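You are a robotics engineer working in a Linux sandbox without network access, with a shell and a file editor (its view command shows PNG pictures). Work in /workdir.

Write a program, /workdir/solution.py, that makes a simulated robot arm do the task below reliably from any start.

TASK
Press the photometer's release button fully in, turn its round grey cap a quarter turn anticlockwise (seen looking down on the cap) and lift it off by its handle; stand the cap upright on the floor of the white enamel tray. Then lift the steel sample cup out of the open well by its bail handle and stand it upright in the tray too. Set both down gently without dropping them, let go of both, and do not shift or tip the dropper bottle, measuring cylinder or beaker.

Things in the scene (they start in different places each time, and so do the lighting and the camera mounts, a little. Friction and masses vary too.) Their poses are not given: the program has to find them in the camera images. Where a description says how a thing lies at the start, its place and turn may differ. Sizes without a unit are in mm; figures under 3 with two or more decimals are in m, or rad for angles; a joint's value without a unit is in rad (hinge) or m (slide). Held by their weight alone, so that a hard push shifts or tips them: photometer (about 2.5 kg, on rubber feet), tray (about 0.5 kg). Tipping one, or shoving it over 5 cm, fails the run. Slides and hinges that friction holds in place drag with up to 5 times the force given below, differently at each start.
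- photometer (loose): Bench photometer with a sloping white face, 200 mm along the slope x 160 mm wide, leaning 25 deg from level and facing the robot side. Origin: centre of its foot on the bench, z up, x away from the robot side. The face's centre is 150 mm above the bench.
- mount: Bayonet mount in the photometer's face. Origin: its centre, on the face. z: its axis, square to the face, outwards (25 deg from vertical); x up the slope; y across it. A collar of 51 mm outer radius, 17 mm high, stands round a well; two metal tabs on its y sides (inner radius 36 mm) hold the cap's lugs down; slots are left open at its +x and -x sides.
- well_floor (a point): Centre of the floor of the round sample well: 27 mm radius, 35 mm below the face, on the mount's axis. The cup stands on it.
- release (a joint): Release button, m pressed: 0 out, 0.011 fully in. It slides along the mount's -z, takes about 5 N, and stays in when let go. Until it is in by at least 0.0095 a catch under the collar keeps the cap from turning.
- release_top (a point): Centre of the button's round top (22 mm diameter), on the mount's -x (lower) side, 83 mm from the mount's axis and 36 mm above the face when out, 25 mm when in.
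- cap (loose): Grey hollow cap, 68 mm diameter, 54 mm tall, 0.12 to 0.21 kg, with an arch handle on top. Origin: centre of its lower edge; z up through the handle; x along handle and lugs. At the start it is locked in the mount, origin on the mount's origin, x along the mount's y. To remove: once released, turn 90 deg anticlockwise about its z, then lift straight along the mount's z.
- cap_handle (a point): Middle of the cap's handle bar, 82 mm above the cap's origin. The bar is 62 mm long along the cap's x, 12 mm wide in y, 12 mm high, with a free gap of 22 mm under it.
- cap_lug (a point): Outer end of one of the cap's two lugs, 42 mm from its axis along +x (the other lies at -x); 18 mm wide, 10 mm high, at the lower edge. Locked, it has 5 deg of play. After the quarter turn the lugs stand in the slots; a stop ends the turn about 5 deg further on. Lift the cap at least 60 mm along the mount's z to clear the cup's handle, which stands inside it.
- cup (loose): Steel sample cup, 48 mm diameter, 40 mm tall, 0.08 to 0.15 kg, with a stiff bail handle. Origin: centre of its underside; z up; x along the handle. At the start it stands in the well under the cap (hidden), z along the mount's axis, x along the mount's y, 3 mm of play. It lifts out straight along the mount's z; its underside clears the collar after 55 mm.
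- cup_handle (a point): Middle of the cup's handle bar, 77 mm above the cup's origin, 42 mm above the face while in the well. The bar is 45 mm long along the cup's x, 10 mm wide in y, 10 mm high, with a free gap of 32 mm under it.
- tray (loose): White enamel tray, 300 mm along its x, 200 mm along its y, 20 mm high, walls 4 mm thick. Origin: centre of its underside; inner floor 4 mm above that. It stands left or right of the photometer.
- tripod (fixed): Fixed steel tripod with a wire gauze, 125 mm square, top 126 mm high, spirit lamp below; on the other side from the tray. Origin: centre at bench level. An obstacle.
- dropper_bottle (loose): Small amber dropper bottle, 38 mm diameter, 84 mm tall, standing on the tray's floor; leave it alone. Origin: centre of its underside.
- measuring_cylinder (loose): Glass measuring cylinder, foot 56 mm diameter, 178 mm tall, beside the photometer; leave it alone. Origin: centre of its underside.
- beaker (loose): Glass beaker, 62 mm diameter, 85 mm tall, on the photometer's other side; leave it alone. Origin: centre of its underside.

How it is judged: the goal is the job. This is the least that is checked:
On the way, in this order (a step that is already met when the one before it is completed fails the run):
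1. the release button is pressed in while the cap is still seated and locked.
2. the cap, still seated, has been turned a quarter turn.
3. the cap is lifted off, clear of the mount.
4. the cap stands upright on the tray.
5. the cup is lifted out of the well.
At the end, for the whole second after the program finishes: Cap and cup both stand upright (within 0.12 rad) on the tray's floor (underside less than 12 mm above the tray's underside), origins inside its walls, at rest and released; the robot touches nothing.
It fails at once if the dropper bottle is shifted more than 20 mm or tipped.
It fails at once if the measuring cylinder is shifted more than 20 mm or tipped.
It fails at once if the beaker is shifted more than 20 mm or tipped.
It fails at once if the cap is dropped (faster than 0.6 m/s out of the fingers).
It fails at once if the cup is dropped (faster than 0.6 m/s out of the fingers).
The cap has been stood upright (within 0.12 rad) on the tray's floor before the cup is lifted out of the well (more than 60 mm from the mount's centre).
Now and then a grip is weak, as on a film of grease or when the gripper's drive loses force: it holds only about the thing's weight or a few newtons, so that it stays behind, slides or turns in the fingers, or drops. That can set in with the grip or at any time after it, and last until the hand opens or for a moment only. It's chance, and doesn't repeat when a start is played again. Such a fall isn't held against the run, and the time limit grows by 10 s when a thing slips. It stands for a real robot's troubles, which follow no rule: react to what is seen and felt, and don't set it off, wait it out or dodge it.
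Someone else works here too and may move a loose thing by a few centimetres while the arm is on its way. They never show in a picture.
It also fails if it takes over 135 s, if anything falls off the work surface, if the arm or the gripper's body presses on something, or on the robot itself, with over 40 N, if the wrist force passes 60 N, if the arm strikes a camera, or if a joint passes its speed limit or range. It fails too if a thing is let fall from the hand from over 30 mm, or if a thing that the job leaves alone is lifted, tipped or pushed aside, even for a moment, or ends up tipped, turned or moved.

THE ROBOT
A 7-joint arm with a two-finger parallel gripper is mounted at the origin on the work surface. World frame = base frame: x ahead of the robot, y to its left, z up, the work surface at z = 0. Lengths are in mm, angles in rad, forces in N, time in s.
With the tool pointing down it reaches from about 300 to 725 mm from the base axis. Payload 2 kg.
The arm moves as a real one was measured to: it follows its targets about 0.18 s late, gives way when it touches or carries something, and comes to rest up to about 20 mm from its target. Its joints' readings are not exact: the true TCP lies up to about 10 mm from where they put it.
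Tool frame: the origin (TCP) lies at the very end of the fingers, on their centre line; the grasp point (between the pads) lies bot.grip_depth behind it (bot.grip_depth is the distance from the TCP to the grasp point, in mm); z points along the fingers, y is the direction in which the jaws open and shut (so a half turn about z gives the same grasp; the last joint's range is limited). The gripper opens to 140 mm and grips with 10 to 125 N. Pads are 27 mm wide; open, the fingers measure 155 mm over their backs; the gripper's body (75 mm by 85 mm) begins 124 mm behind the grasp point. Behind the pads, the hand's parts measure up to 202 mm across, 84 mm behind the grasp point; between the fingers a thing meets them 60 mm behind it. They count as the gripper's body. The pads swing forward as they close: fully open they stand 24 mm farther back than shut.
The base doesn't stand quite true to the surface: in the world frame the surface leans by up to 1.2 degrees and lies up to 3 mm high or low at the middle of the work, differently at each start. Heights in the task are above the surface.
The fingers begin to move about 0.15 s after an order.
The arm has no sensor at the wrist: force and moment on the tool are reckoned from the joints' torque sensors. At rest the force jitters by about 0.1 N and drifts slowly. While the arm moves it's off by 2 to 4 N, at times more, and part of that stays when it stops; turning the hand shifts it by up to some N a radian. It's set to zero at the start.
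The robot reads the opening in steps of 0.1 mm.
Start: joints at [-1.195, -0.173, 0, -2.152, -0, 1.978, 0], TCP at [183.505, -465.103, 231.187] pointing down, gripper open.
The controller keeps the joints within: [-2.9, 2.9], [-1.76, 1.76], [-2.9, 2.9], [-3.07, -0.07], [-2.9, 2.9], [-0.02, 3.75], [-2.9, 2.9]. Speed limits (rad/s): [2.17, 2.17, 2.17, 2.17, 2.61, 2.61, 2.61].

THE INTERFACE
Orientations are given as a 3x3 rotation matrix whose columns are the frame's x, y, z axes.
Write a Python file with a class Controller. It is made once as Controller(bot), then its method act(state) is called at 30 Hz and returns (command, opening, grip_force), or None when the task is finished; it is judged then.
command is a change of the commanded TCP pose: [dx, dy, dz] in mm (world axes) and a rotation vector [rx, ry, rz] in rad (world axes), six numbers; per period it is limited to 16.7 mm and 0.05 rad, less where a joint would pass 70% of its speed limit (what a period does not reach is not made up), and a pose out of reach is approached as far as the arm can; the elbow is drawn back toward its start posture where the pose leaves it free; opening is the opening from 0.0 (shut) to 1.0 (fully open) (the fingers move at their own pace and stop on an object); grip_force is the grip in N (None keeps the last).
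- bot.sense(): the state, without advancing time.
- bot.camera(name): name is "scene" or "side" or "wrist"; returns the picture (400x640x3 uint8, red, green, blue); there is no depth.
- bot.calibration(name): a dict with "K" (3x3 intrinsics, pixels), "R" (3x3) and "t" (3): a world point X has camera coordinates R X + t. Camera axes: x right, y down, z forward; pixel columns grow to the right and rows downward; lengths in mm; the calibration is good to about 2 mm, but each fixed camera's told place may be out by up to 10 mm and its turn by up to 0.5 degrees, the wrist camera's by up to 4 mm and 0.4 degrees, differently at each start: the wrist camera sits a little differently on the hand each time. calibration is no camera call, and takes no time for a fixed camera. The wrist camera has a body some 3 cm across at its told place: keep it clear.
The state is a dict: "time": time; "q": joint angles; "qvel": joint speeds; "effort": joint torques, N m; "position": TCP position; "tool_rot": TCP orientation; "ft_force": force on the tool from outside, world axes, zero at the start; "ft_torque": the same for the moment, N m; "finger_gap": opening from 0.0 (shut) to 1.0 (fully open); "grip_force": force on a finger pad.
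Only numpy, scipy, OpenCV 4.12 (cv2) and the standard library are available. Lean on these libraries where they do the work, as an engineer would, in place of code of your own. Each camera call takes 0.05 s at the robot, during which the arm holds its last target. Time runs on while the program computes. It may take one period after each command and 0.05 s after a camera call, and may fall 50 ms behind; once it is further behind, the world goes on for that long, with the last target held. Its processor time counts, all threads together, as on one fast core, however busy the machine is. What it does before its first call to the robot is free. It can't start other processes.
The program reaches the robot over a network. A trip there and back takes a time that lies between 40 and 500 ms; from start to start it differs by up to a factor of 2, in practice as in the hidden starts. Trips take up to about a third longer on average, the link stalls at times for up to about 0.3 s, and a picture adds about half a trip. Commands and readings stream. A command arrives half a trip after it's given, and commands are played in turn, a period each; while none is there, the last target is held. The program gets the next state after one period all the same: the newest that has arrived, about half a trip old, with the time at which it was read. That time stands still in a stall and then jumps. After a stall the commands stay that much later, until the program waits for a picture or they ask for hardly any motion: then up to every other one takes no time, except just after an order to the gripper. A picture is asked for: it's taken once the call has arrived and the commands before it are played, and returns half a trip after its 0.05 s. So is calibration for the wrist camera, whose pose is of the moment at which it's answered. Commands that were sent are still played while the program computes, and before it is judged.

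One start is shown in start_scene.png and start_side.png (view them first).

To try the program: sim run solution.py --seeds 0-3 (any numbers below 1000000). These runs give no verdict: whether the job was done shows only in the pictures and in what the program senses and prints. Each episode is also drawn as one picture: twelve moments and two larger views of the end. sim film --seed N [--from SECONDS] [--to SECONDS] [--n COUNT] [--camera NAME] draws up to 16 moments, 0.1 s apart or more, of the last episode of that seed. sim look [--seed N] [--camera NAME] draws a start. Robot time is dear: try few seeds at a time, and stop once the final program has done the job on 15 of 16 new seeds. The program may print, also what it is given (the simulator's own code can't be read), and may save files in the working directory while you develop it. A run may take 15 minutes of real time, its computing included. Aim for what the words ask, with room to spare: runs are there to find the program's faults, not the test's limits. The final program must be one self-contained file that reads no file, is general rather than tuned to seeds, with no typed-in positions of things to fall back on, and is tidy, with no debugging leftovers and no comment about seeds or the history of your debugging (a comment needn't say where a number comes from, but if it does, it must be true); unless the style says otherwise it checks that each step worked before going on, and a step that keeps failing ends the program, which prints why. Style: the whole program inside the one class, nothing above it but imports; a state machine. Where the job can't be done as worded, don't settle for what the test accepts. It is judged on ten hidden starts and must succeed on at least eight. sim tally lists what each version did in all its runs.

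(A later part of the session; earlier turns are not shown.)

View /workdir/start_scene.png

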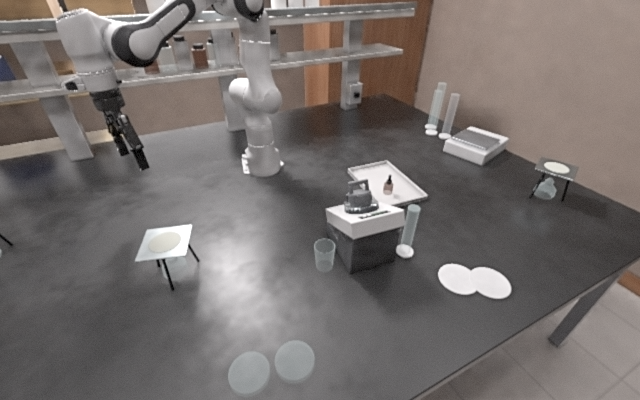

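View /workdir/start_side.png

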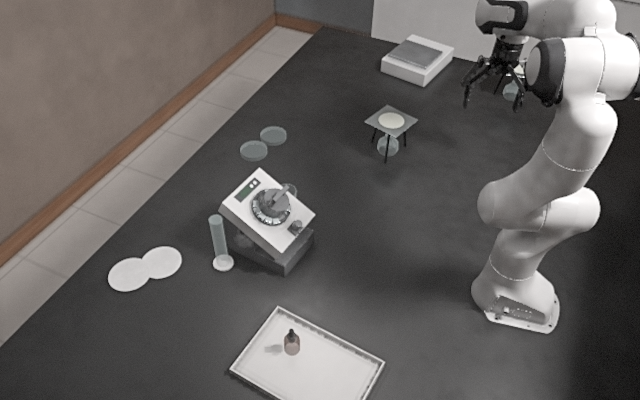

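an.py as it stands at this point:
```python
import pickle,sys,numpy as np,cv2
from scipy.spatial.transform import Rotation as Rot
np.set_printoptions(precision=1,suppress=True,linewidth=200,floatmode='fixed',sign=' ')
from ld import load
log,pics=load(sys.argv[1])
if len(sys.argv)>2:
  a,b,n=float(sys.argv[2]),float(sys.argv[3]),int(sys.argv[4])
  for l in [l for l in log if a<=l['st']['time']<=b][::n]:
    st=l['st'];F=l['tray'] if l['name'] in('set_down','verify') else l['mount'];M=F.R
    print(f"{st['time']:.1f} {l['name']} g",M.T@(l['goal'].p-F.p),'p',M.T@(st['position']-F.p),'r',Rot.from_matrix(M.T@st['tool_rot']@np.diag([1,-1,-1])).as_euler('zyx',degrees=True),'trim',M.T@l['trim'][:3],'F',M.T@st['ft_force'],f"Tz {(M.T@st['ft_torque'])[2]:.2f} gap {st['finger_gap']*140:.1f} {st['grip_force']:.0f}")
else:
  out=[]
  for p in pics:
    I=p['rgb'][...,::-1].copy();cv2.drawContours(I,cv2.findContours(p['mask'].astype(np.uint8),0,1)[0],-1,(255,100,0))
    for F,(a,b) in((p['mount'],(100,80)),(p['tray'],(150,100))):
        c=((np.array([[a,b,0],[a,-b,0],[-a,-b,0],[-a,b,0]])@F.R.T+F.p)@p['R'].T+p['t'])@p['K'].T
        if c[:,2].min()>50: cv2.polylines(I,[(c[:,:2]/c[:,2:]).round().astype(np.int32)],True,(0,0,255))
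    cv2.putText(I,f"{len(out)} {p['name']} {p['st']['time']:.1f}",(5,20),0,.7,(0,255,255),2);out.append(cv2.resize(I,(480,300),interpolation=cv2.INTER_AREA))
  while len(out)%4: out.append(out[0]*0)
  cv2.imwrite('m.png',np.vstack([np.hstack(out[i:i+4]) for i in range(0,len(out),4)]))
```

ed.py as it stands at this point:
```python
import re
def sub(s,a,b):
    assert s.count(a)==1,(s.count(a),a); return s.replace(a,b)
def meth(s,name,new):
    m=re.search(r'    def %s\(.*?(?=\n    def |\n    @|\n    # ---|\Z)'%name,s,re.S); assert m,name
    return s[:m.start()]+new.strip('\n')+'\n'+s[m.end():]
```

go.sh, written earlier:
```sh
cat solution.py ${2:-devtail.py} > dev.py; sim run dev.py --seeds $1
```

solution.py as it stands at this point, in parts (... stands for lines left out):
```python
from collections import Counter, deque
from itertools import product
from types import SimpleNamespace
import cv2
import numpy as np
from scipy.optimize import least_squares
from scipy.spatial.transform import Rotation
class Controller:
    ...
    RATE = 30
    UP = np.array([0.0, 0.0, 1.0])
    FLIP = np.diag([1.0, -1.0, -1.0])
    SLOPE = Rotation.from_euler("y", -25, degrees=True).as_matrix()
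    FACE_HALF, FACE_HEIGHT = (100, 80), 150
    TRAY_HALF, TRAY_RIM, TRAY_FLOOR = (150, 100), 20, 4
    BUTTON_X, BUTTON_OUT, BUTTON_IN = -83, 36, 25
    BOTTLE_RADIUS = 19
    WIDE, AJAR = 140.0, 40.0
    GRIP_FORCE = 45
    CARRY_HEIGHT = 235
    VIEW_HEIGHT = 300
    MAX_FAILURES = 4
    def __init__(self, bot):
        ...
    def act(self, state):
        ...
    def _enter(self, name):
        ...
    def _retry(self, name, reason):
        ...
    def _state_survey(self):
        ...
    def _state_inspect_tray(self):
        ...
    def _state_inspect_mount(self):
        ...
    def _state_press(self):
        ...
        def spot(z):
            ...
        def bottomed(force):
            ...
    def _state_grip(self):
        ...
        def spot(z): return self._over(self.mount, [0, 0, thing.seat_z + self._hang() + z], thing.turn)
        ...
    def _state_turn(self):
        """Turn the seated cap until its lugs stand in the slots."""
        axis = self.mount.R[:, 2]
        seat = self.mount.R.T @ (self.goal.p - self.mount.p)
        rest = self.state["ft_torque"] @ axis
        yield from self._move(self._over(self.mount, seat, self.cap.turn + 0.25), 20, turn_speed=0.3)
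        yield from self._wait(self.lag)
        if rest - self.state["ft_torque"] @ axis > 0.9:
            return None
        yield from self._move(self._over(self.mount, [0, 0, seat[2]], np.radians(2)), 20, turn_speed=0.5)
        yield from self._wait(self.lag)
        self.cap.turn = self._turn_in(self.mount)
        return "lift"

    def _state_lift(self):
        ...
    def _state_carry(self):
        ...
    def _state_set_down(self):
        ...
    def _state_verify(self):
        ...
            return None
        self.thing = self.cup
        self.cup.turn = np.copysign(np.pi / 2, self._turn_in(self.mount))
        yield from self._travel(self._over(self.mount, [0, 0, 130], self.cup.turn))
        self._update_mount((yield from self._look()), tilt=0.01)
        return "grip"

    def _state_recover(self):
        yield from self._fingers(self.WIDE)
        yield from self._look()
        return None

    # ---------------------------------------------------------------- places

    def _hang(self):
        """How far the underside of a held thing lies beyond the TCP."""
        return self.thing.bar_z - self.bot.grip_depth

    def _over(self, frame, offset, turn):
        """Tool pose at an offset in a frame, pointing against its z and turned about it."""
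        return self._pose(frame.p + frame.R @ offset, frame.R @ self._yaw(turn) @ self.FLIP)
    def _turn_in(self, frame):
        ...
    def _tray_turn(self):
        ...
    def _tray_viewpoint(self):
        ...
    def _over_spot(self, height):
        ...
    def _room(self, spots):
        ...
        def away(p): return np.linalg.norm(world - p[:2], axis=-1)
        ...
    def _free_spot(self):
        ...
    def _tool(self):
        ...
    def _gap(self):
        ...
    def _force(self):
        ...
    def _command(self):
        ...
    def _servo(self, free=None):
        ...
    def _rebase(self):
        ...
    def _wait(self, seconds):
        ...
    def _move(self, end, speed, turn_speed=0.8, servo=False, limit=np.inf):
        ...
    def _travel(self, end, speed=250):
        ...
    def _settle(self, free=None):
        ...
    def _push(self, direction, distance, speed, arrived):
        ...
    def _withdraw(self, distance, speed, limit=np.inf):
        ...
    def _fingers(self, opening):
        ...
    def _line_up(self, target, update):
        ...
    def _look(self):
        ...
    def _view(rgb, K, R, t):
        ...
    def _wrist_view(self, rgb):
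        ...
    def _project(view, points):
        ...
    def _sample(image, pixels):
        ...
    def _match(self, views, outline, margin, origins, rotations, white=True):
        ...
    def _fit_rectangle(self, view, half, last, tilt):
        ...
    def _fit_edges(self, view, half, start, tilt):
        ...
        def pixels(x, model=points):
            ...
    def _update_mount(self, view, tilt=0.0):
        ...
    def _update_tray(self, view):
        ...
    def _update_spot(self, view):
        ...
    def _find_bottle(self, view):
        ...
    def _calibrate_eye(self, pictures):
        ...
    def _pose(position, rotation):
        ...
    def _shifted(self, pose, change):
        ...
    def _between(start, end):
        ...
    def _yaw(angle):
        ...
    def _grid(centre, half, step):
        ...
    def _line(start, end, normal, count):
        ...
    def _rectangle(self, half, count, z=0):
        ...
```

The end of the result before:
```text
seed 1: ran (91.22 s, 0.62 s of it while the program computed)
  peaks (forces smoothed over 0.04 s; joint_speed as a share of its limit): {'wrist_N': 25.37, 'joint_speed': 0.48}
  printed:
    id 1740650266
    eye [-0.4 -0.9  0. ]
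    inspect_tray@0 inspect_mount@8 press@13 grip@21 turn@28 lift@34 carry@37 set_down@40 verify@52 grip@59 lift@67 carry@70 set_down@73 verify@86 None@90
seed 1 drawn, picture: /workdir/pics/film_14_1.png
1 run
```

```bash
cd /workdir; python3 an.py 1740650266; python3 an.py 1740650266 23 87 12
```

View /workdir/m.png

```text
23.5 grip g [-17.2   3.5 104.2] p [-18.6   3.9 103.9] r [-89.6   1.8   0.2] trim [ 9.1 -0.0  1.1] F [-0.8  1.4  1.7] Tz -0.12 gap 40.0 0
23.9 grip g [  0.0  -0.0 107.7] p [-18.7   3.8 103.9] r [-89.6   1.8   0.2] trim [ 9.1 -0.0  1.1] F [-0.7  1.4  1.5] Tz -0.11 gap 40.0 0
24.3 grip g [ 0.0 -0.0 96.9] p [-16.0   3.3 105.3] r [-89.7   1.6   0.1] trim [ 9.1 -0.0  0.9] F [-1.6  1.6  1.2] Tz -0.15 gap 40.0 0
24.6 grip g [-0.0 -0.0 78.7] p [ -3.7   0.3 110.0] r [-89.8   0.3  -0.2] trim [ 9.4  0.1 -0.4] F [-1.0  1.0  0.3] Tz -0.14 gap 40.0 0
25.1 grip g [ 0.0 -0.0 65.1] p [-1.5 -0.9 96.6] r [-89.7   0.2  -0.4] trim [ 10.1   0.5   0.7] F [ 0.0  0.7  1.7] Tz -0.05 gap 40.0 0
25.5 grip g [ 0.0 -0.0 63.2] p [-2.4 -1.7 77.9] r [-89.7   0.3  -0.5] trim [ 10.9   1.1   0.9] F [-0.9  1.0  1.2] Tz -0.13 gap 40.0 0
25.9 grip g [ 0.0 -0.0 63.2] p [-2.0 -2.3 65.7] r [-89.7   0.3  -0.6] trim [ 11.4   2.0   0.1] F [-0.7  1.4  1.1] Tz -0.12 gap 40.0 0
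26.3 grip g [ 0.0 -0.0 63.2] p [-0.9 -2.0 64.5] r [-89.9   0.2  -0.5] trim [ 11.3   2.5   0.4] F [-1.0  0.4  0.8] Tz -0.11 gap 40.0 0
26.7 grip g [ 0.0 -0.0 63.2] p [-0.4 -1.2 64.2] r [-90.2   0.2  -0.3] trim [11.2  2.6 -0.0] F [-1.0 -0.2  0.7] Tz -0.09 gap 40.0 0
27.0 grip g [ 0.0 -0.0 63.2] p [-0.3 -0.6 64.0] r [-90.3   0.1  -0.2] trim [11.2  2.6 -0.0] F [-1.1 -0.2  0.6] Tz -0.10 gap 40.0 0
27.5 grip g [ 0.0 -0.0 63.2] p [ 0.0 -0.4 63.9] r [-90.4   0.1  -0.2] trim [11.2  2.6 -0.0] F [-2.8 -0.4  1.7] Tz -0.13 gap 10.0 46
27.9 grip g [ 0.0 -0.0 63.2] p [ 0.0 -0.5 64.0] r [-90.4   0.1  -0.2] trim [11.2  2.6 -0.0] F [-2.3 -0.4  1.7] Tz -0.10 gap 10.0 46
28.3 turn g [-0.0 -0.5 63.9] p [ 0.0 -0.5 63.9] r [-90.4   0.1  -0.2] trim [11.2  3.1 -0.8] F [-2.3 -0.5  1.7] Tz -0.12 gap 10.0 46
28.7 turn g [-0.0 -0.5 63.9] p [ 0.0 -0.5 63.9] r [-90.4   0.1  -0.2] trim [11.2  3.1 -0.8] F [-2.4 -0.5  1.7] Tz -0.12 gap 10.0 46
29.1 turn g [-0.0 -0.5 63.9] p [ 0.2 -0.6 64.0] r [-83.9   0.1  -0.2] trim [11.2  3.1 -0.8] F [-0.5  0.6  0.5] Tz -0.01 gap 10.0 46
29.5 turn g [-0.0 -0.5 63.9] p [ 0.5 -0.3 64.0] r [-77.3  -0.0  -0.1] trim [11.2  3.1 -0.8] F [-1.1  0.5  2.0] Tz -0.05 gap 10.0 46
29.9 turn g [-0.0 -0.5 63.9] p [ 0.5 -0.3 64.1] r [-76.8  -0.0  -0.1] trim [11.2  3.1 -0.8] F [-1.0  0.2  2.1] Tz -0.05 gap 10.0 46
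30.4 turn g [-0.0 -0.5 63.9] p [ 0.5 -0.3 64.0] r [-76.8  -0.0  -0.1] trim [11.2  3.1 -0.8] F [-1.0  0.3  2.1] Tz -0.05 gap 10.0 46
30.7 turn g [-0.0 -0.4 63.9] p [ 0.5 -0.3 64.0] r [-75.9  -0.0  -0.1] trim [11.2  3.1 -0.8] F [-0.8  0.8  1.8] Tz -0.05 gap 10.0 46
31.1 turn g [-0.0 -0.3 63.9] p [ 0.8 -0.3 64.1] r [-69.5  -0.1  -0.1] trim [11.2  3.1 -0.8] F [-0.9  0.5  1.9] Tz -0.02 gap 10.0 46
31.5 turn g [-0.0 -0.2 63.9] p [ 1.3 -0.1 64.2] r [-56.2  -0.2  -0.0] trim [11.2  3.1 -0.8] F [-0.7  0.4  1.9] Tz -0.00 gap 10.0 46
31.9 turn g [-0.0 -0.1 63.9] p [  1.6   0.1  64.3] r [-41.7  -0.2   0.0] trim [11.2  3.1 -0.8] F [-1.4  2.8  3.9] Tz 0.12 gap 10.0 46
32.2 turn g [-0.0 -0.0 63.9] p [  2.0   0.4  64.3] r [-25.2  -0.3   0.1] trim [11.2  3.1 -0.8] F [ 0.7  2.7  2.8] Tz 0.32 gap 10.0 46
32.7 turn g [ 0.0 -0.0 63.9] p [  2.1   0.3  64.4] r [-9.4 -0.3  0.2] trim [11.2  3.1 -0.8] F [-5.2  6.2 11.1] Tz 0.34 gap 10.0 47
33.1 turn g [ 0.0 -0.0 63.9] p [  2.2   0.8  64.4] r [-1.0 -0.4  0.3] trim [11.2  3.1 -0.8] F [-4.0  6.3  8.7] Tz 0.42 gap 10.0 47
33.5 turn g [ 0.0 -0.0 63.9] p [  2.3   0.8  64.4] r [ 0.3 -0.4  0.3] trim [11.2  3.1 -0.8] F [-3.9  6.4  9.3] Tz 0.43 gap 10.0 47
34.0 lift g [ 0.0 -0.0 64.7] p [  2.2   0.8  64.4] r [ 0.3 -0.4  0.3] trim [-10.0  -2.8   0.5] F [-4.0  6.3  9.3] Tz 0.44 gap 10.0 47
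34.2 lift g [ 0.0 -0.0 70.8] p [  2.2   0.9  64.4] r [ 0.3 -0.4  0.3] trim [-10.9  -3.2   0.6] F [-4.0  6.3  9.3] Tz 0.43 gap 10.0 47
34.7 lift g [ 0.0 -0.0 82.1] p [  0.9   0.5  64.5] r [ 2.1 -0.0 -0.2] trim [-10.4  -3.0   0.6] F [ 1.3  8.2  5.3] Tz 0.51 gap 10.0 46
35.0 lift g [ 0.0 -0.0 96.7] p [  0.2   0.8  64.9] r [ 2.7  0.1 -0.3] trim [-10.3  -3.2   0.6] F [ 2.7  8.1  1.2] Tz 0.55 gap 10.0 46
35.5 lift g [  0.0  -0.0 112.5] p [-0.1  1.4 73.3] r [ 2.7  0.3 -0.2] trim [-10.5  -4.1   0.8] F [ 2.4  7.5 -1.3] Tz 0.56 gap 10.0 46
35.9 lift g [  0.0  -0.0 126.9] p [-3.3 -0.7 84.3] r [ 2.4  0.7 -0.0] trim [-9.3 -3.7  0.7] F [ 1.3  7.3 -0.4] Tz 0.70 gap 10.0 46
36.3 lift g [  0.0  -0.0 137.8] p [ -4.0  -1.1 100.3] r [ 2.4  0.8  0.0] trim [-7.1 -2.5  0.7] F [ 0.6  6.7 -0.4] Tz 0.61 gap 10.0 46
36.7 lift g [  0.0  -0.0 143.4] p [ -3.2  -0.8 115.2] r [ 2.6  0.5  0.0] trim [-6.9 -2.8  1.1] F [ 1.2  5.8 -1.0] Tz 0.56 gap 10.0 46
37.1 carry g [ -0.6   7.2 144.9] p [ -1.5   0.2 126.6] r [ 2.7  0.2  0.0] trim [-7.2 -3.1  1.8] F [ 1.5  5.7 -1.1] Tz 0.51 gap 10.0 46
37.5 carry g [ -4.5  51.1 150.7] p [ -1.6   0.1 133.9] r [ 2.6  0.1  0.1] trim [-7.2 -3.1  1.8] F [ 1.7  6.2 -1.8] Tz 0.59 gap 10.0 46
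38.0 carry g [-11.1 126.5 160.7] p [ -4.9   2.2 135.5] r [ 3.0  0.6  0.2] trim [-7.2 -3.1  1.8] F [ 1.9  6.3 -1.2] Tz 0.65 gap 10.0 46
38.2 carry g [-19.2 218.0 172.9] p [ -9.0  25.8 137.8] r [ 6.9  1.9  1.1] trim [-7.2 -3.1  1.8] F [ 2.0  5.0 -1.4] Tz 0.55 gap 10.0 46
38.7 carry g [-27.1 307.2 184.7] p [-20.0 113.8 150.5] r [ 22.3   6.5   4.0] trim [-7.2 -3.1  1.8] F [ 1.0  7.0 -0.2] Tz 0.68 gap 10.0 46
38.9 carry g [-33.1 376.0 193.8] p [-27.0 162.4 161.4] r [ 31.1   9.2   5.0] trim [-7.2 -3.1  1.8] F [ 1.2  6.5 -0.7] Tz 0.60 gap 10.0 46
39.5 carry g [-36.2 410.3 198.3] p [-40.9 292.8 181.2] r [ 54.9  17.0   5.4] trim [-7.2 -3.1  1.8] F [-0.1  9.3 -0.2] Tz 0.50 gap 10.0 46
39.9 set_down g [ 60.0 -10.0 267.2] p [ 65.1 -79.2 270.6] r [76.4 -3.0  2.9] trim [-6.7 -4.2 -1.2] F [-3.7  8.2 -1.5] Tz 0.62 gap 10.0 46
40.3 set_down g [ 60.0 -10.0 209.0] p [ 50.2 -21.7 272.8] r [ 87.0   0.0   0.8] trim [-6.7 -4.2 -1.2] F [-3.6  9.0 -2.1] Tz 0.51 gap 10.0 46
40.8 set_down g [ 60.0 -10.0 168.2] p [ 50.2  -9.8 269.0] r [ 89.3   0.9   0.3] trim [-6.7 -4.2 -1.2] F [-3.4  9.2 -0.3] Tz 0.48 gap 10.0 46
41.1 set_down g [ 60.0 -10.0 167.2] p [ 50.4 -11.1 223.3] r [89.3  1.8 -0.4] trim [-6.7 -4.2 -1.2] F [-2.7  8.9  0.0] Tz 0.43 gap 10.0 46
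42.5 set_down g [ 60.0 -10.0 166.8] p [ 51.6 -14.2 166.4] r [89.4  1.9 -1.0] trim [ 4.1 -0.6  4.8] F [-3.9  9.6 -0.2] Tz 0.53 gap 10.0 46
42.9 set_down g [ 60.0 -10.0 119.1] p [ 51.6 -14.2 166.4] r [89.3  1.9 -1.0] trim [ 4.1 -0.6  4.8] F [-4.0  9.5 -0.2] Tz 0.53 gap 10.0 46
43.4 set_down g [ 60.0 -10.0  87.2] p [ 62.2  -7.7 163.0] r [ 89.9   0.1   0.2] trim [ 4.1 -0.6  4.8] F [-3.7  9.7  0.1] Tz 0.53 gap 10.0 46
43.7 set_down g [ 60.0 -10.0  87.2] p [ 59.4  -9.3 113.3] r [89.9 -0.1  0.4] trim [ 4.1 -0.6  4.8] F [-3.6  8.7 -1.7] Tz 0.48 gap 10.0 46
45.0 set_down g [ 60.0 -10.0  84.0] p [ 60.9 -12.1  84.9] r [ 89.8   0.1   0.1] trim [ 5.0 -0.5  7.1] F [-3.8  8.8 -0.4] Tz 0.52 gap 10.0 46
45.3 set_down g [ 60.0 -10.0  79.2] p [ 60.5 -11.6  84.9] r [ 89.8   0.1   0.1] trim [ 5.1 -0.6  7.1] F [-3.2  8.4 -0.3] Tz 0.46 gap 10.0 46
45.8 set_down g [ 60.0 -10.0  74.4] p [ 59.9 -10.0  84.9] r [90.0 -0.0  0.0] trim [ 5.3 -0.5  7.1] F [-2.8  8.2 -1.2] Tz 0.41 gap 10.0 46
46.1 set_down g [ 60.0 -10.0  69.6] p [ 60.6 -10.5  84.3] r [90.0 -0.2 -0.0] trim [ 4.8 -0.3  7.1] F [-3.5  8.9 -1.4] Tz 0.51 gap 10.0 46
46.6 set_down g [ 60.0 -10.0  64.8] p [ 60.3 -11.0  79.7] r [90.0 -0.2 -0.1] trim [ 4.7  0.2  7.1] F [-3.4  8.2 -0.8] Tz 0.46 gap 10.0 46
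46.9 set_down g [ 60.0 -10.0  60.0] p [ 60.3 -11.2  75.1] r [90.0 -0.2 -0.2] trim [ 4.9  0.5  7.1] F [-3.1  8.8 -0.4] Tz 0.45 gap 10.0 46
47.3 set_down g [ 60.0 -10.0  55.2] p [ 60.4 -11.3  70.4] r [90.1 -0.2 -0.2] trim [ 4.7  0.8  7.1] F [-3.7  8.9 -0.9] Tz 0.52 gap 10.0 46
47.8 set_down g [ 60.0 -10.0  50.4] p [ 61.0 -11.3  65.2] r [90.1 -0.2 -0.3] trim [ 4.1  1.2  7.1] F [-3.0  8.6 -0.3] Tz 0.43 gap 10.0 46
48.2 set_down g [ 60.0 -10.0  45.6] p [ 61.2 -11.4  60.2] r [90.1 -0.3 -0.3] trim [ 3.8  1.6  7.1] F [-2.2  8.9  0.4] Tz 0.38 gap 10.0 46
48.5 set_down g [ 60.0 -10.0  40.8] p [ 61.0 -11.4  56.4] r [90.1 -0.3 -0.3] trim [ 3.8  2.0  7.1] F [-1.9  9.2  0.4] Tz 0.37 gap 10.0 46
49.0 set_down g [ 60.0 -10.0  36.0] p [ 61.3 -11.5  52.1] r [90.2 -0.3 -0.3] trim [ 3.3  2.5  7.1] F [-2.8  8.8  2.0] Tz 0.41 gap 10.0 46
49.3 set_down g [ 60.0 -10.0  51.9] p [ 61.7 -11.3  51.9] r [90.2 -0.3 -0.2] trim [ 2.8  2.7  7.1] F [-3.1  8.2  4.0] Tz 0.44 gap 10.0 46
49.6 set_down g [ 60.0 -10.0  51.9] p [ 62.2 -11.0  51.6] r [90.1 -0.4 -0.1] trim [ 2.8  2.7  7.1] F [-3.5  7.3  6.4] Tz 0.46 gap 10.0 47
50.1 set_down g [ 60.0 -10.0  51.9] p [ 62.0 -10.3  51.9] r [90.1 -0.4  0.1] trim [ 2.8  2.7  7.1] F [-2.8  7.8  1.5] Tz 0.42 gap 10.0 46
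50.6 set_down g [ 60.0 -10.0  51.9] p [61.7 -9.8 51.9] r [90.2 -0.4  0.1] trim [ 2.8  2.7  7.1] F [-2.8  7.9  2.6] Tz 0.39 gap 40.0 0
50.9 set_down g [ 60.0 -10.0  51.9] p [61.7 -9.8 51.9] r [90.2 -0.4  0.1] trim [ 2.8  2.7  7.1] F [-2.6  7.9  2.5] Tz 0.38 gap 40.0 0
51.4 set_down g [ 60.0 -10.0  63.3] p [61.7 -9.8 51.9] r [90.2 -0.4  0.1] trim [-3.3 -2.3 -5.7] F [-2.7  7.9  2.5] Tz 0.40 gap 40.0 0
51.7 set_down g [ 60.0 -10.0  99.6] p [61.7 -9.9 51.8] r [90.1 -0.4  0.1] trim [-3.8 -2.3 -5.7] F [-2.1  8.7  3.4] Tz 0.39 gap 40.0 0
52.1 set_down g [ 60.0 -10.0 121.8] p [ 60.1 -12.1  51.6] r [89.9  0.3 -0.4] trim [-2.8 -0.7 -3.7] F [-2.8  8.7  0.1] Tz 0.41 gap 40.0 0
52.6 verify g [ 38.6  -6.4 178.3] p [ 62.3 -10.4  95.7] r [89.8  0.3 -0.4] trim [-2.8 -0.7 -3.9] F [-3.0  8.3  0.6] Tz 0.43 gap 40.0 0
53.0 verify g [  3.2  -0.5 271.6] p [ 61.9  -9.0 113.2] r [90.0 -0.0 -0.2] trim [-2.8 -0.7 -3.9] F [-3.2  9.4 -0.8] Tz 0.50 gap 40.0 0
53.3 verify g [   0.0    0.0  280.0] p [ 52.1  -7.8 137.5] r [90.5  0.4 -0.5] trim [-2.8 -0.7 -3.9] F [-3.4  9.1 -1.4] Tz 0.52 gap 40.0 0
53.7 verify g [   0.0    0.0  280.0] p [ 14.0  -0.7 245.9] r [90.6  0.1 -0.3] trim [-2.8 -0.7 -3.9] F [-3.6  9.1  0.8] Tz 0.44 gap 40.0 0
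54.1 verify g [   0.0    0.0  280.0] p [  2.5  -0.4 275.3] r [90.6 -0.2 -0.0] trim [-2.8 -0.7 -3.9] F [-3.4  9.1  0.1] Tz 0.46 gap 93.6 0
54.6 verify g [   0.0    0.0  280.0] p [  2.4  -0.4 274.3] r [90.6 -0.2 -0.1] trim [-2.8 -0.7 -3.9] F [-3.8  9.1 -0.0] Tz 0.50 gap 140.0 0
54.9 verify g [   0.0    0.0  280.0] p [  2.4  -0.4 274.3] r [90.6 -0.2 -0.1] trim [-2.8 -0.7 -3.9] F [-3.5  9.0 -0.1] Tz 0.49 gap 140.0 0
56.2 verify g [  9.4 -25.9 275.5] p [ -0.8   1.3 271.7] r [90.9 -0.2 -0.1] trim [-2.8 -0.7 -3.9] F [-3.6  9.4 -0.2] Tz 0.50 gap 140.0 0
56.6 verify g [  58.5 -133.8  267.8] p [ -0.8   1.3 271.7] r [90.9 -0.2 -0.1] trim [-2.8 -0.7 -3.9] F [-3.4  9.4 -0.2] Tz 0.47 gap 140.0 0
57.0 verify g [ 122.7 -274.7  257.9] p [ 14.0 -26.8 268.4] r [90.0 -0.4 -0.6] trim [-2.8 -0.7 -3.9] F [-4.2 11.9 -0.1] Tz 0.52 gap 140.0 0
57.3 verify g [ 171.8 -382.6  250.2] p [  57.5 -107.8  264.3] r [91.2 -4.8 -0.5] trim [-2.8 -0.7 -3.9] F [-3.7 11.4  0.4] Tz 0.55 gap 140.0 0
57.8 verify g [ 184.3 -410.2  248.3] p [ 135.0 -297.5  251.1] r [ 94.8 -15.2   0.7] trim [-2.8 -0.7 -3.9] F [-4.8  9.5 -0.2] Tz 0.62 gap 140.0 0
58.2 verify g [ 184.3 -410.2  248.3] p [ 162.3 -376.3  246.1] r [ 97.1 -20.0   0.9] trim [-2.8 -0.7 -3.9] F [-5.1  9.7 -0.6] Tz 0.62 gap 140.0 0
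59.6 grip g [  0.4   1.0  83.9] p [ -9.5   4.1 129.6] r [89.1  2.8 -2.2] trim [-4.2 -0.2 -2.4] F [-3.9  9.3 -0.1] Tz 0.56 gap 140.0 0
60.0 grip g [-0.0  0.0 68.2] p [ -8.4   4.9 127.1] r [89.1  2.6 -1.9] trim [-4.2 -0.2 -2.4] F [-3.7  9.4  0.9] Tz 0.57 gap 107.3 0
61.2 grip g [-10.3  -0.8  63.4] p [-13.7  -1.1  61.8] r [88.7  2.5 -0.5] trim [10.1 -0.9  4.5] F [-4.6  9.5  1.0] Tz 0.66 gap 40.0 0
61.6 grip g [ 0.0 -0.0 66.2] p [-13.8  -1.1  61.7] r [88.7  2.5 -0.4] trim [10.1 -0.9  4.6] F [-4.7  9.4  1.0] Tz 0.65 gap 40.0 0
62.0 grip g [-0.0 -0.0 52.0] p [-3.4 -0.3 64.0] r [89.6  0.7 -0.1] trim [ 9.9 -0.9  5.3] F [-4.7  8.6  1.2] Tz 0.66 gap 40.0 0
62.3 grip g [ 0.0 -0.0 33.5] p [  1.2   0.1  65.5] r [ 90.0   0.0   0.1] trim [ 9.6 -0.7  4.7] F [-4.2  9.3  0.4] Tz 0.63 gap 40.0 0
62.8 grip g [-0.0  0.0 23.4] p [  2.6   2.0  54.1] r [90.1 -0.4  0.3] trim [ 8.1 -2.0  4.6] F [-3.0  7.7  0.8] Tz 0.49 gap 40.0 0
63.2 grip g [-0.0  0.0 23.2] p [-0.4  2.0 35.4] r [90.1 -0.2  0.2] trim [ 8.9 -2.7  4.8] F [-3.1  9.7  0.7] Tz 0.53 gap 40.0 0
63.6 grip g [-0.0  0.0 23.2] p [-3.0  1.0 27.7] r [ 90.0   0.1   0.1] trim [11.0 -2.2  4.8] F [-3.0  9.0  0.8] Tz 0.51 gap 40.0 0
64.0 grip g [-0.0  0.0 23.2] p [-2.4  0.5 27.9] r [ 90.0   0.0   0.1] trim [11.2 -2.4  2.5] F [-3.3  9.0  0.4] Tz 0.55 gap 40.0 0
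64.4 grip g [-0.0  0.0 23.2] p [-0.7  1.0 28.5] r [90.0 -0.1  0.1] trim [10.3 -3.1  0.4] F [-3.7  8.4  1.2] Tz 0.55 gap 40.0 0
64.7 grip g [-0.0  0.0 23.2] p [-0.6  1.1 26.9] r [90.0 -0.2  0.1] trim [10.9 -3.4  0.5] F [-3.5  8.6  1.4] Tz 0.56 gap 40.0 0
65.1 grip g [-0.0  0.0 23.2] p [-1.4  0.8 24.2] r [90.0 -0.0  0.1] trim [12.0 -3.3  1.1] F [-2.7  9.3  1.7] Tz 0.50 gap 40.0 0
65.6 grip g [-0.0  0.0 23.2] p [-0.4  0.3 23.9] r [90.0 -0.1  0.1] trim [12.0 -3.3  1.1] F [-3.3  9.9  1.5] Tz 0.58 gap 40.0 0
66.0 grip g [-0.0  0.0 23.2] p [  0.7   0.5  24.5] r [90.0 -0.1  0.2] trim [12.0 -3.3  1.1] F [-3.9  9.5  1.4] Tz 0.61 gap 21.9 0
66.4 grip g [-0.0  0.0 23.2] p [  0.7   0.3  24.3] r [90.0 -0.2  0.2] trim [12.0 -3.3  1.1] F [-4.5  9.6  2.5] Tz 0.60 gap 7.9 46
66.8 lift g [  0.7   0.4  25.7] p [  0.7   0.3  24.3] r [89.9 -0.2  0.2] trim [-9.1  3.0 -0.0] F [-4.5  9.8  2.4] Tz 0.63 gap 7.9 46
67.2 lift g [  0.7   0.3  32.6] p [  0.6   0.3  24.3] r [89.9 -0.2  0.2] trim [-9.1  3.0 -0.0] F [-4.6  9.7  2.5] Tz 0.60 gap 7.9 46
67.5 lift g [  0.6   0.3  44.3] p [-1.1  0.1 24.0] r [ 89.8   0.1   0.3] trim [-7.9  3.2  0.2] F [-3.4  9.5  5.2] Tz 0.61 gap 7.9 47
68.0 lift g [  0.6   0.3  59.1] p [-1.7  0.0 24.3] r [ 89.8   0.2   0.4] trim [-7.1  3.4  0.8] F [-2.0  9.3 -0.2] Tz 0.59 gap 7.9 46
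68.4 lift g [  0.6   0.2  74.7] p [-1.1  1.0 33.1] r [ 89.8   0.3   0.6] trim [-7.0  3.0  2.0] F [-2.8  9.7 -0.8] Tz 0.61 gap 7.9 46
68.8 lift g [  0.5   0.2  88.7] p [-0.2  1.6 49.0] r [ 89.7   0.3   1.0] trim [-6.9  2.4  0.8] F [-4.5  9.1 -0.6] Tz 0.68 gap 7.9 46
69.2 lift g [  0.5   0.1  98.9] p [  0.3   2.6  67.7] r [ 90.0   0.4   1.1] trim [-6.8  1.7  0.6] F [-4.3  8.4  1.5] Tz 0.61 gap 7.9 46
69.6 lift g [   0.5    0.1  104.0] p [  0.3   2.6  78.4] r [ 90.1   0.3   0.9] trim [-6.8  1.0  1.4] F [-4.4  8.7  0.5] Tz 0.60 gap 7.9 46
69.9 carry g [  10.6    0.2  126.3] p [  0.5   2.2  88.1] r [ 90.1   0.1   0.6] trim [-6.8  0.8  1.4] F [-5.0  9.1 -0.3] Tz 0.65 gap 7.9 46
70.4 carry g [  10.3    7.6  135.7] p [  0.3   1.9  95.6] r [90.0 -0.0  0.6] trim [-6.8  0.8  1.4] F [-4.4  9.0 -0.4] Tz 0.60 gap 7.9 46
70.8 carry g [ -8.1  44.7 146.2] p [   2.0    3.4  111.2] r [ 90.0   0.3   0.6] trim [-6.8  0.8  1.4] F [-3.9  9.6 -1.0] Tz 0.58 gap 7.9 46
71.2 carry g [-39.3 107.3 164.0] p [   4.5    7.6  128.3] r [ 89.7   0.5   0.5] trim [-6.8  0.8  1.4] F [-3.6  8.0 -0.4] Tz 0.53 gap 7.9 46
71.6 carry g [-78.2 185.4 186.1] p [ -5.6  39.7 135.2] r [ 88.9   2.9   0.5] trim [-6.8  0.8  1.4] F [-2.6  8.5 -0.8] Tz 0.48 gap 7.9 46
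72.0 carry g [-118.4  266.2  209.0] p [-40.7 116.3 157.3] r [ 87.3   7.5   0.7] trim [-6.8  0.8  1.4] F [-2.3  8.7 -0.1] Tz 0.44 gap 7.9 46
72.4 carry g [-153.5  336.7  229.0] p [-82.0 198.0 181.6] r [ 85.5  12.4   0.7] trim [-6.8  0.8  1.4] F [-1.6  8.2 -0.2] Tz 0.38 gap 7.9 46
72.8 carry g [-177.7  385.5  242.8] p [-126.9  271.1  201.8] r [84.1 16.8 -0.2] trim [-6.8  0.8  1.4] F [-2.4  8.7  0.4] Tz 0.37 gap 7.9 46
73.2 carry g [-187.2  404.5  248.2] p [-160.8  331.6  224.0] r [82.8 20.0 -0.9] trim [-6.8  0.8  1.4] F [-2.5  9.9  1.0] Tz 0.42 gap 7.9 46
73.6 set_down g [-100.0  -50.0  250.0] p [-92.1 -70.2 269.6] r [90.7 -1.9 -0.1] trim [-6.8 -0.3 -1.6] F [-2.5  9.7 -0.9] Tz 0.41 gap 7.9 46
73.9 set_down g [-100.0  -50.0  189.4] p [-103.8  -52.8  269.5] r [90.4 -0.8 -0.1] trim [-6.8 -0.3 -1.6] F [-2.6  8.7 -0.5] Tz 0.38 gap 7.9 46
74.4 set_down g [-100.0  -50.0  162.2] p [-109.6  -50.9  254.7] r [90.2  1.1 -0.1] trim [-6.8 -0.3 -1.6] F [-3.3 10.2  0.2] Tz 0.50 gap 7.9 46
74.8 set_down g [-100.0  -50.0  162.2] p [-110.7  -49.1  199.5] r [90.2  1.7 -0.0] trim [-6.8 -0.3 -1.6] F [-3.0  9.6  0.5] Tz 0.46 gap 7.9 46
76.2 set_down g [-100.0  -50.0  156.4] p [-110.0  -52.0  159.3] r [89.9  2.0 -0.2] trim [ 5.8  0.2  0.5] F [-2.2  9.6 -0.3] Tz 0.41 gap 7.9 46
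76.6 set_down g [-100.0  -50.0   99.1] p [-110.1  -52.0  159.2] r [89.9  2.0 -0.2] trim [ 5.8  0.2  0.5] F [-2.2  9.6 -0.3] Tz 0.40 gap 7.9 46
76.9 set_down g [-100.0  -50.0   82.2] p [-99.4 -49.6 160.6] r [89.9 -0.0 -0.0] trim [ 5.8  0.2  0.5] F [-3.7  8.7  0.9] Tz 0.51 gap 7.9 46
78.3 set_down g [-99.6 -50.6  81.7] p [-98.4 -52.4  80.4] r [89.8  0.0 -0.2] trim [ 5.8  0.9  3.3] F [-3.8  7.9 -0.3] Tz 0.49 gap 7.9 46
78.7 set_down g [-100.0  -50.0   77.8] p [-98.4 -52.4  80.4] r [89.8  0.0 -0.2] trim [ 5.8  0.9  3.3] F [-3.8  8.0 -0.3] Tz 0.49 gap 7.9 46
79.1 set_down g [-100.0  -50.0   73.0] p [-99.2 -51.0  80.5] r [89.9 -0.0 -0.1] trim [ 5.9  0.7  3.3] F [-2.8  8.1 -0.8] Tz 0.42 gap 7.9 46
79.5 set_down g [-100.0  -50.0   68.2] p [-99.3 -49.5  80.7] r [90.0 -0.1  0.0] trim [ 5.5  0.6  3.3] F [-2.4  8.1 -1.0] Tz 0.39 gap 7.9 46
79.9 set_down g [-100.0  -50.0   63.4] p [-99.3 -50.1  77.4] r [90.0 -0.2  0.1] trim [ 5.1  0.7  3.3] F [-3.3  8.9 -0.1] Tz 0.45 gap 7.9 46
80.3 set_down g [-100.0  -50.0   58.6] p [-99.7 -50.4  72.1] r [90.0 -0.2  0.1] trim [ 5.3  1.0  3.3] F [-2.9  9.5  0.0] Tz 0.45 gap 7.9 46
80.7 set_down g [-100.0  -50.0   53.8] p [-100.0  -50.3   68.1] r [90.0 -0.1  0.0] trim [ 5.4  1.0  3.3] F [-3.4  9.3 -0.5] Tz 0.49 gap 7.9 46
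81.1 set_down g [-100.0  -50.0   49.0] p [-99.7 -50.0  63.3] r [90.0 -0.1 -0.0] trim [ 5.1  0.8  3.3] F [-3.3  9.4 -0.2] Tz 0.49 gap 7.9 46
81.4 set_down g [-100.0  -50.0   44.2] p [-99.5 -49.8  59.1] r [90.0 -0.1  0.0] trim [ 4.9  0.8  3.3] F [-3.2  8.7  0.4] Tz 0.45 gap 7.9 46
81.9 set_down g [-100.0  -50.0   39.4] p [-99.7 -50.1  54.0] r [90.0 -0.1  0.0] trim [ 5.0  1.0  3.3] F [-3.2 10.0  0.5] Tz 0.50 gap 7.9 46
82.3 set_down g [-100.0  -50.0   34.6] p [-100.0  -50.2   48.7] r [90.0 -0.0 -0.0] trim [ 5.0  1.0  3.3] F [-4.1  9.7  0.3] Tz 0.55 gap 7.9 46
82.6 set_down g [-100.0  -50.0   29.8] p [-99.9 -50.0  44.9] r [90.0 -0.0 -0.0] trim [ 4.9  0.9  3.3] F [-4.2  9.4 -0.1] Tz 0.57 gap 7.9 46
83.1 set_down g [-100.0  -50.0   25.0] p [-98.6 -48.9  44.5] r [90.0 -0.3  0.2] trim [ 4.2  0.4  3.3] F [-3.9  8.9  4.2] Tz 0.51 gap 7.9 47
83.5 set_down g [-100.0  -50.0   44.5] p [-97.8 -48.2  44.4] r [90.0 -0.5  0.4] trim [ 4.2  0.4  3.3] F [-4.6  8.3  5.9] Tz 0.51 gap 7.9 47
83.8 set_down g [-100.0  -50.0   44.5] p [-97.4 -47.9  44.2] r [90.0 -0.5  0.4] trim [ 4.2  0.4  3.3] F [-5.0  8.1  8.2] Tz 0.52 gap 7.9 47
84.2 set_down g [-100.0  -50.0   44.5] p [-97.3 -47.7  44.4] r [90.0 -0.6  0.5] trim [ 4.2  0.4  3.3] F [-3.7  8.9  0.6] Tz 0.50 gap 7.9 46
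84.7 set_down g [-100.0  -50.0   44.5] p [-97.4 -47.6  44.4] r [90.0 -0.6  0.5] trim [ 4.2  0.4  3.3] F [-3.6  9.2 -0.8] Tz 0.51 gap 40.0 0
85.1 set_down g [-100.0  -50.0   46.7] p [-97.5 -47.6  44.4] r [90.0 -0.5  0.5] trim [-4.2 -1.1 -2.6] F [-3.3  9.1 -0.7] Tz 0.49 gap 40.0 0
85.5 set_down g [-100.0  -50.0   74.8] p [-97.5 -47.5  44.4] r [90.0 -0.5  0.5] trim [-5.4 -2.3 -2.6] F [-3.4  9.2 -0.6] Tz 0.50 gap 40.0 0
85.8 set_down g [-100.0  -50.0  107.8] p [-100.0  -50.5   43.0] r [ 90.0   0.0   0.1] trim [-4.8 -1.5 -2.0] F [-3.3  9.8 -0.0] Tz 0.50 gap 40.0 0
86.3 verify g [-92.8 -46.4 126.4] p [-100.6  -51.7   65.3] r [90.0  0.9 -0.6] trim [-3.5  0.1 -1.6] F [-2.9  9.8 -0.9] Tz 0.47 gap 40.0 0
86.7 verify g [-36.6 -18.3 219.4] p [-99.3 -50.1 100.7] r [90.0  0.4 -0.3] trim [-3.5  0.1 -1.6] F [-3.2  8.9 -0.1] Tz 0.45 gap 40.0 0
```

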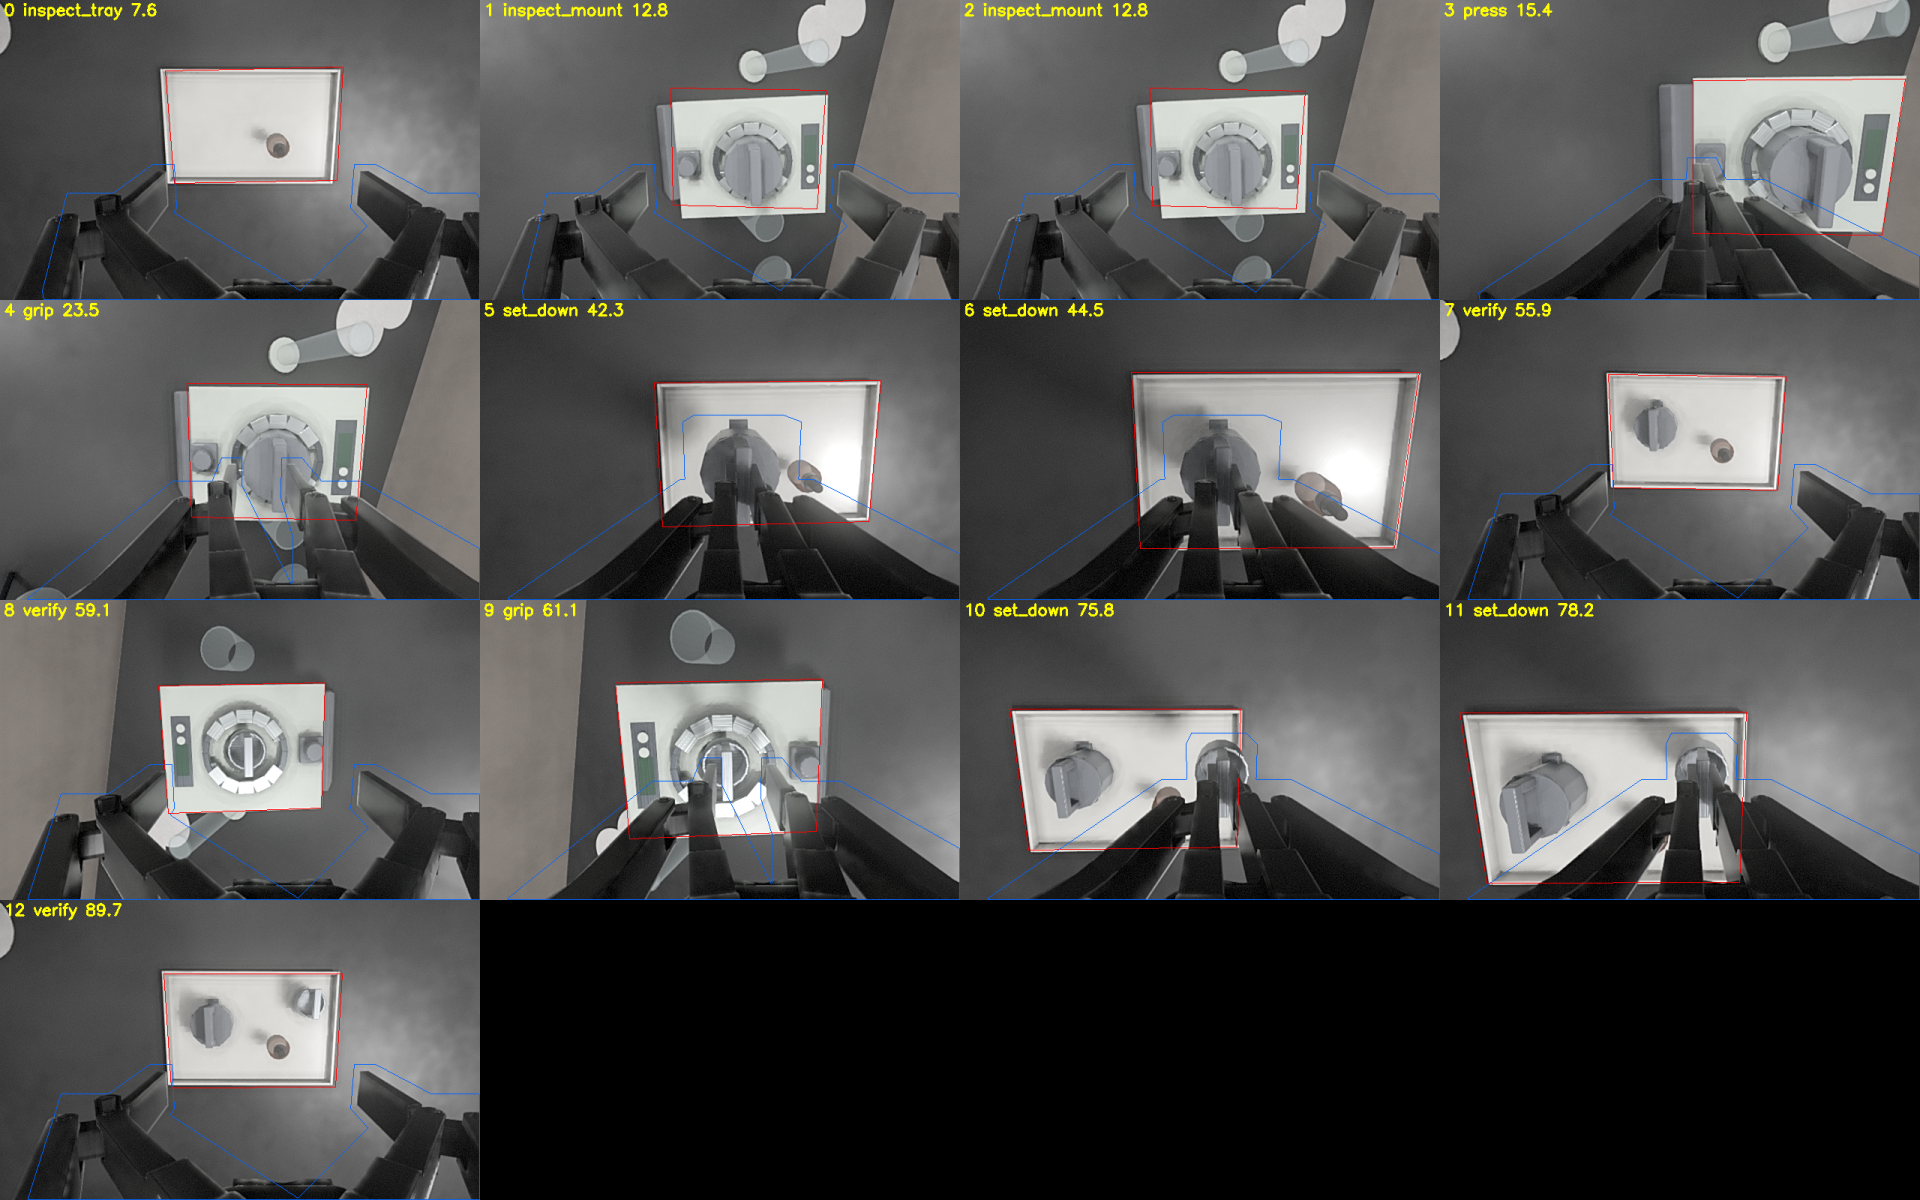

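```bash
cd /workdir; python3 - <<'E'
from ed import *
s=open('solution.py').read()
s=sub(s,"np.radians(2))","np.radians(3))")
s=meth(s,'_state_recover','''
    def _state_recover(self):
        yield from self._fingers(self.AJAR)
        yield from self._look()
        yield from self._withdraw(60, 100)
        yield from self._fingers(self.WIDE)
        yield from self._look()
        return None
''')
open('solution.py','w').write(s)
E
sh go.sh 2-7
```

```text
seed 2: ran (32.05 s, 0.47 s of it while the program computed)
  peaks (forces smoothed over 0.04 s; joint_speed as a share of its limit): {'wrist_N': 18.82, 'joint_speed': 0.48}
  printed:
    id 1766066283
    eye [-0.9  2.6  0. ]
    inspect_tray@0 inspect_mount@5 press@8 grip@16 turn@22 lift@28 None@30
seed 3: ran (58.13 s, 0.61 s of it while the program computed)
  peaks (forces smoothed over 0.04 s; joint_speed as a share of its limit): {'wrist_N': 43.95, 'joint_speed': 0.76}
  printed:
    id 1766068285
    eye [1.  1.7 0. ]
    t 14.3 press Trying again: cannot line up with the button.
    eye [-0.3 -0.2  0. ]
    t 30.4 press Trying again: the button does not go in.
    eye [-0.   0.2  0. ]
    inspect_tray@0 inspect_mount@7 press@12 inspect_mount@14 press@16 inspect_mount@30 press@32 grip@41 turn@48 lift@53 None@56
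seed 4: ran (81.83 s, 0.52 s of it while the program computed)
  peaks (forces smoothed over 0.04 s; joint_speed as a share of its limit): {'wrist_N': 27.16, 'joint_speed': 0.47}
  printed:
    id 1766084182
    eye [2.6 0.4 0. ]
    inspect_tray@0 inspect_mount@5 press@8 grip@16 turn@21 lift@27 carry@30 set_down@33 verify@45 grip@51 lift@58 carry@61 set_down@64 verify@77 None@80
seed 5: ran (80.18 s, 0.44 s of it while the program computed)
  peaks (forces smoothed over 0.04 s; joint_speed as a share of its limit): {'wrist_N': 29.4, 'joint_speed': 0.45}
  printed:
    id 1766066584
    eye [4.9 2.5 0. ]
    inspect_tray@0 inspect_mount@4 press@7 grip@15 turn@21 lift@26 carry@29 set_down@32 verify@44 grip@50 lift@57 carry@60 set_down@63 verify@76 None@79
seed 6: ran (71.13 s, 0.37 s of it while the program computed)
  peaks (forces smoothed over 0.04 s; joint_speed as a share of its limit): {'wrist_N': 28.12, 'joint_speed': 0.43}
  printed:
    id 1773099984
    eye [0.2 3.2 0. ]
    t 64.0 lift Trying again: the cup slipped out of the fingers.
    inspect_tray@0 inspect_mount@5 press@8 grip@17 turn@23 lift@29 carry@32 set_down@36 verify@48 grip@55 lift@62 recover@64 None@70
seed 7: ran (60.6 s, 0.88 s of it while the program computed)
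  peaks (forces smoothed over 0.04 s; joint_speed as a share of its limit): {'wrist_N': 4.42, 'joint_speed': 0.71}
  printed:
    id 177808623
    eye [1.3 1.1 0. ]
    t 21.8 press Trying again: the button does not go in.
    eye [-0.2 -0.4  0. ]
    t 33.8 press Trying again: the button does not go in.
    eye [0.1 0.2 0. ]
    t 46.2 press Trying again: the button does not go in.
    eye [-0.2  0.1  0. ]
    t 58.9 press Giving up: the button does not go in (4 times).
    inspect_tray@0 inspect_mount@7 press@12 inspect_mount@22 press@24 inspect_mount@34 press@36 inspect_mount@46 press@48 None@59
seed 2 drawn, picture: /workdir/pics/film_20_2.png
seed 3 drawn, picture: /workdir/pics/film_20_3.png
seed 4 drawn, picture: /workdir/pics/film_20_4.png
seed 5 drawn, picture: /workdir/pics/film_20_5.png
seed 6 drawn, picture: /workdir/pics/film_20_6.png
seed 7 drawn, picture: /workdir/pics/film_20_7.png
6 run
```

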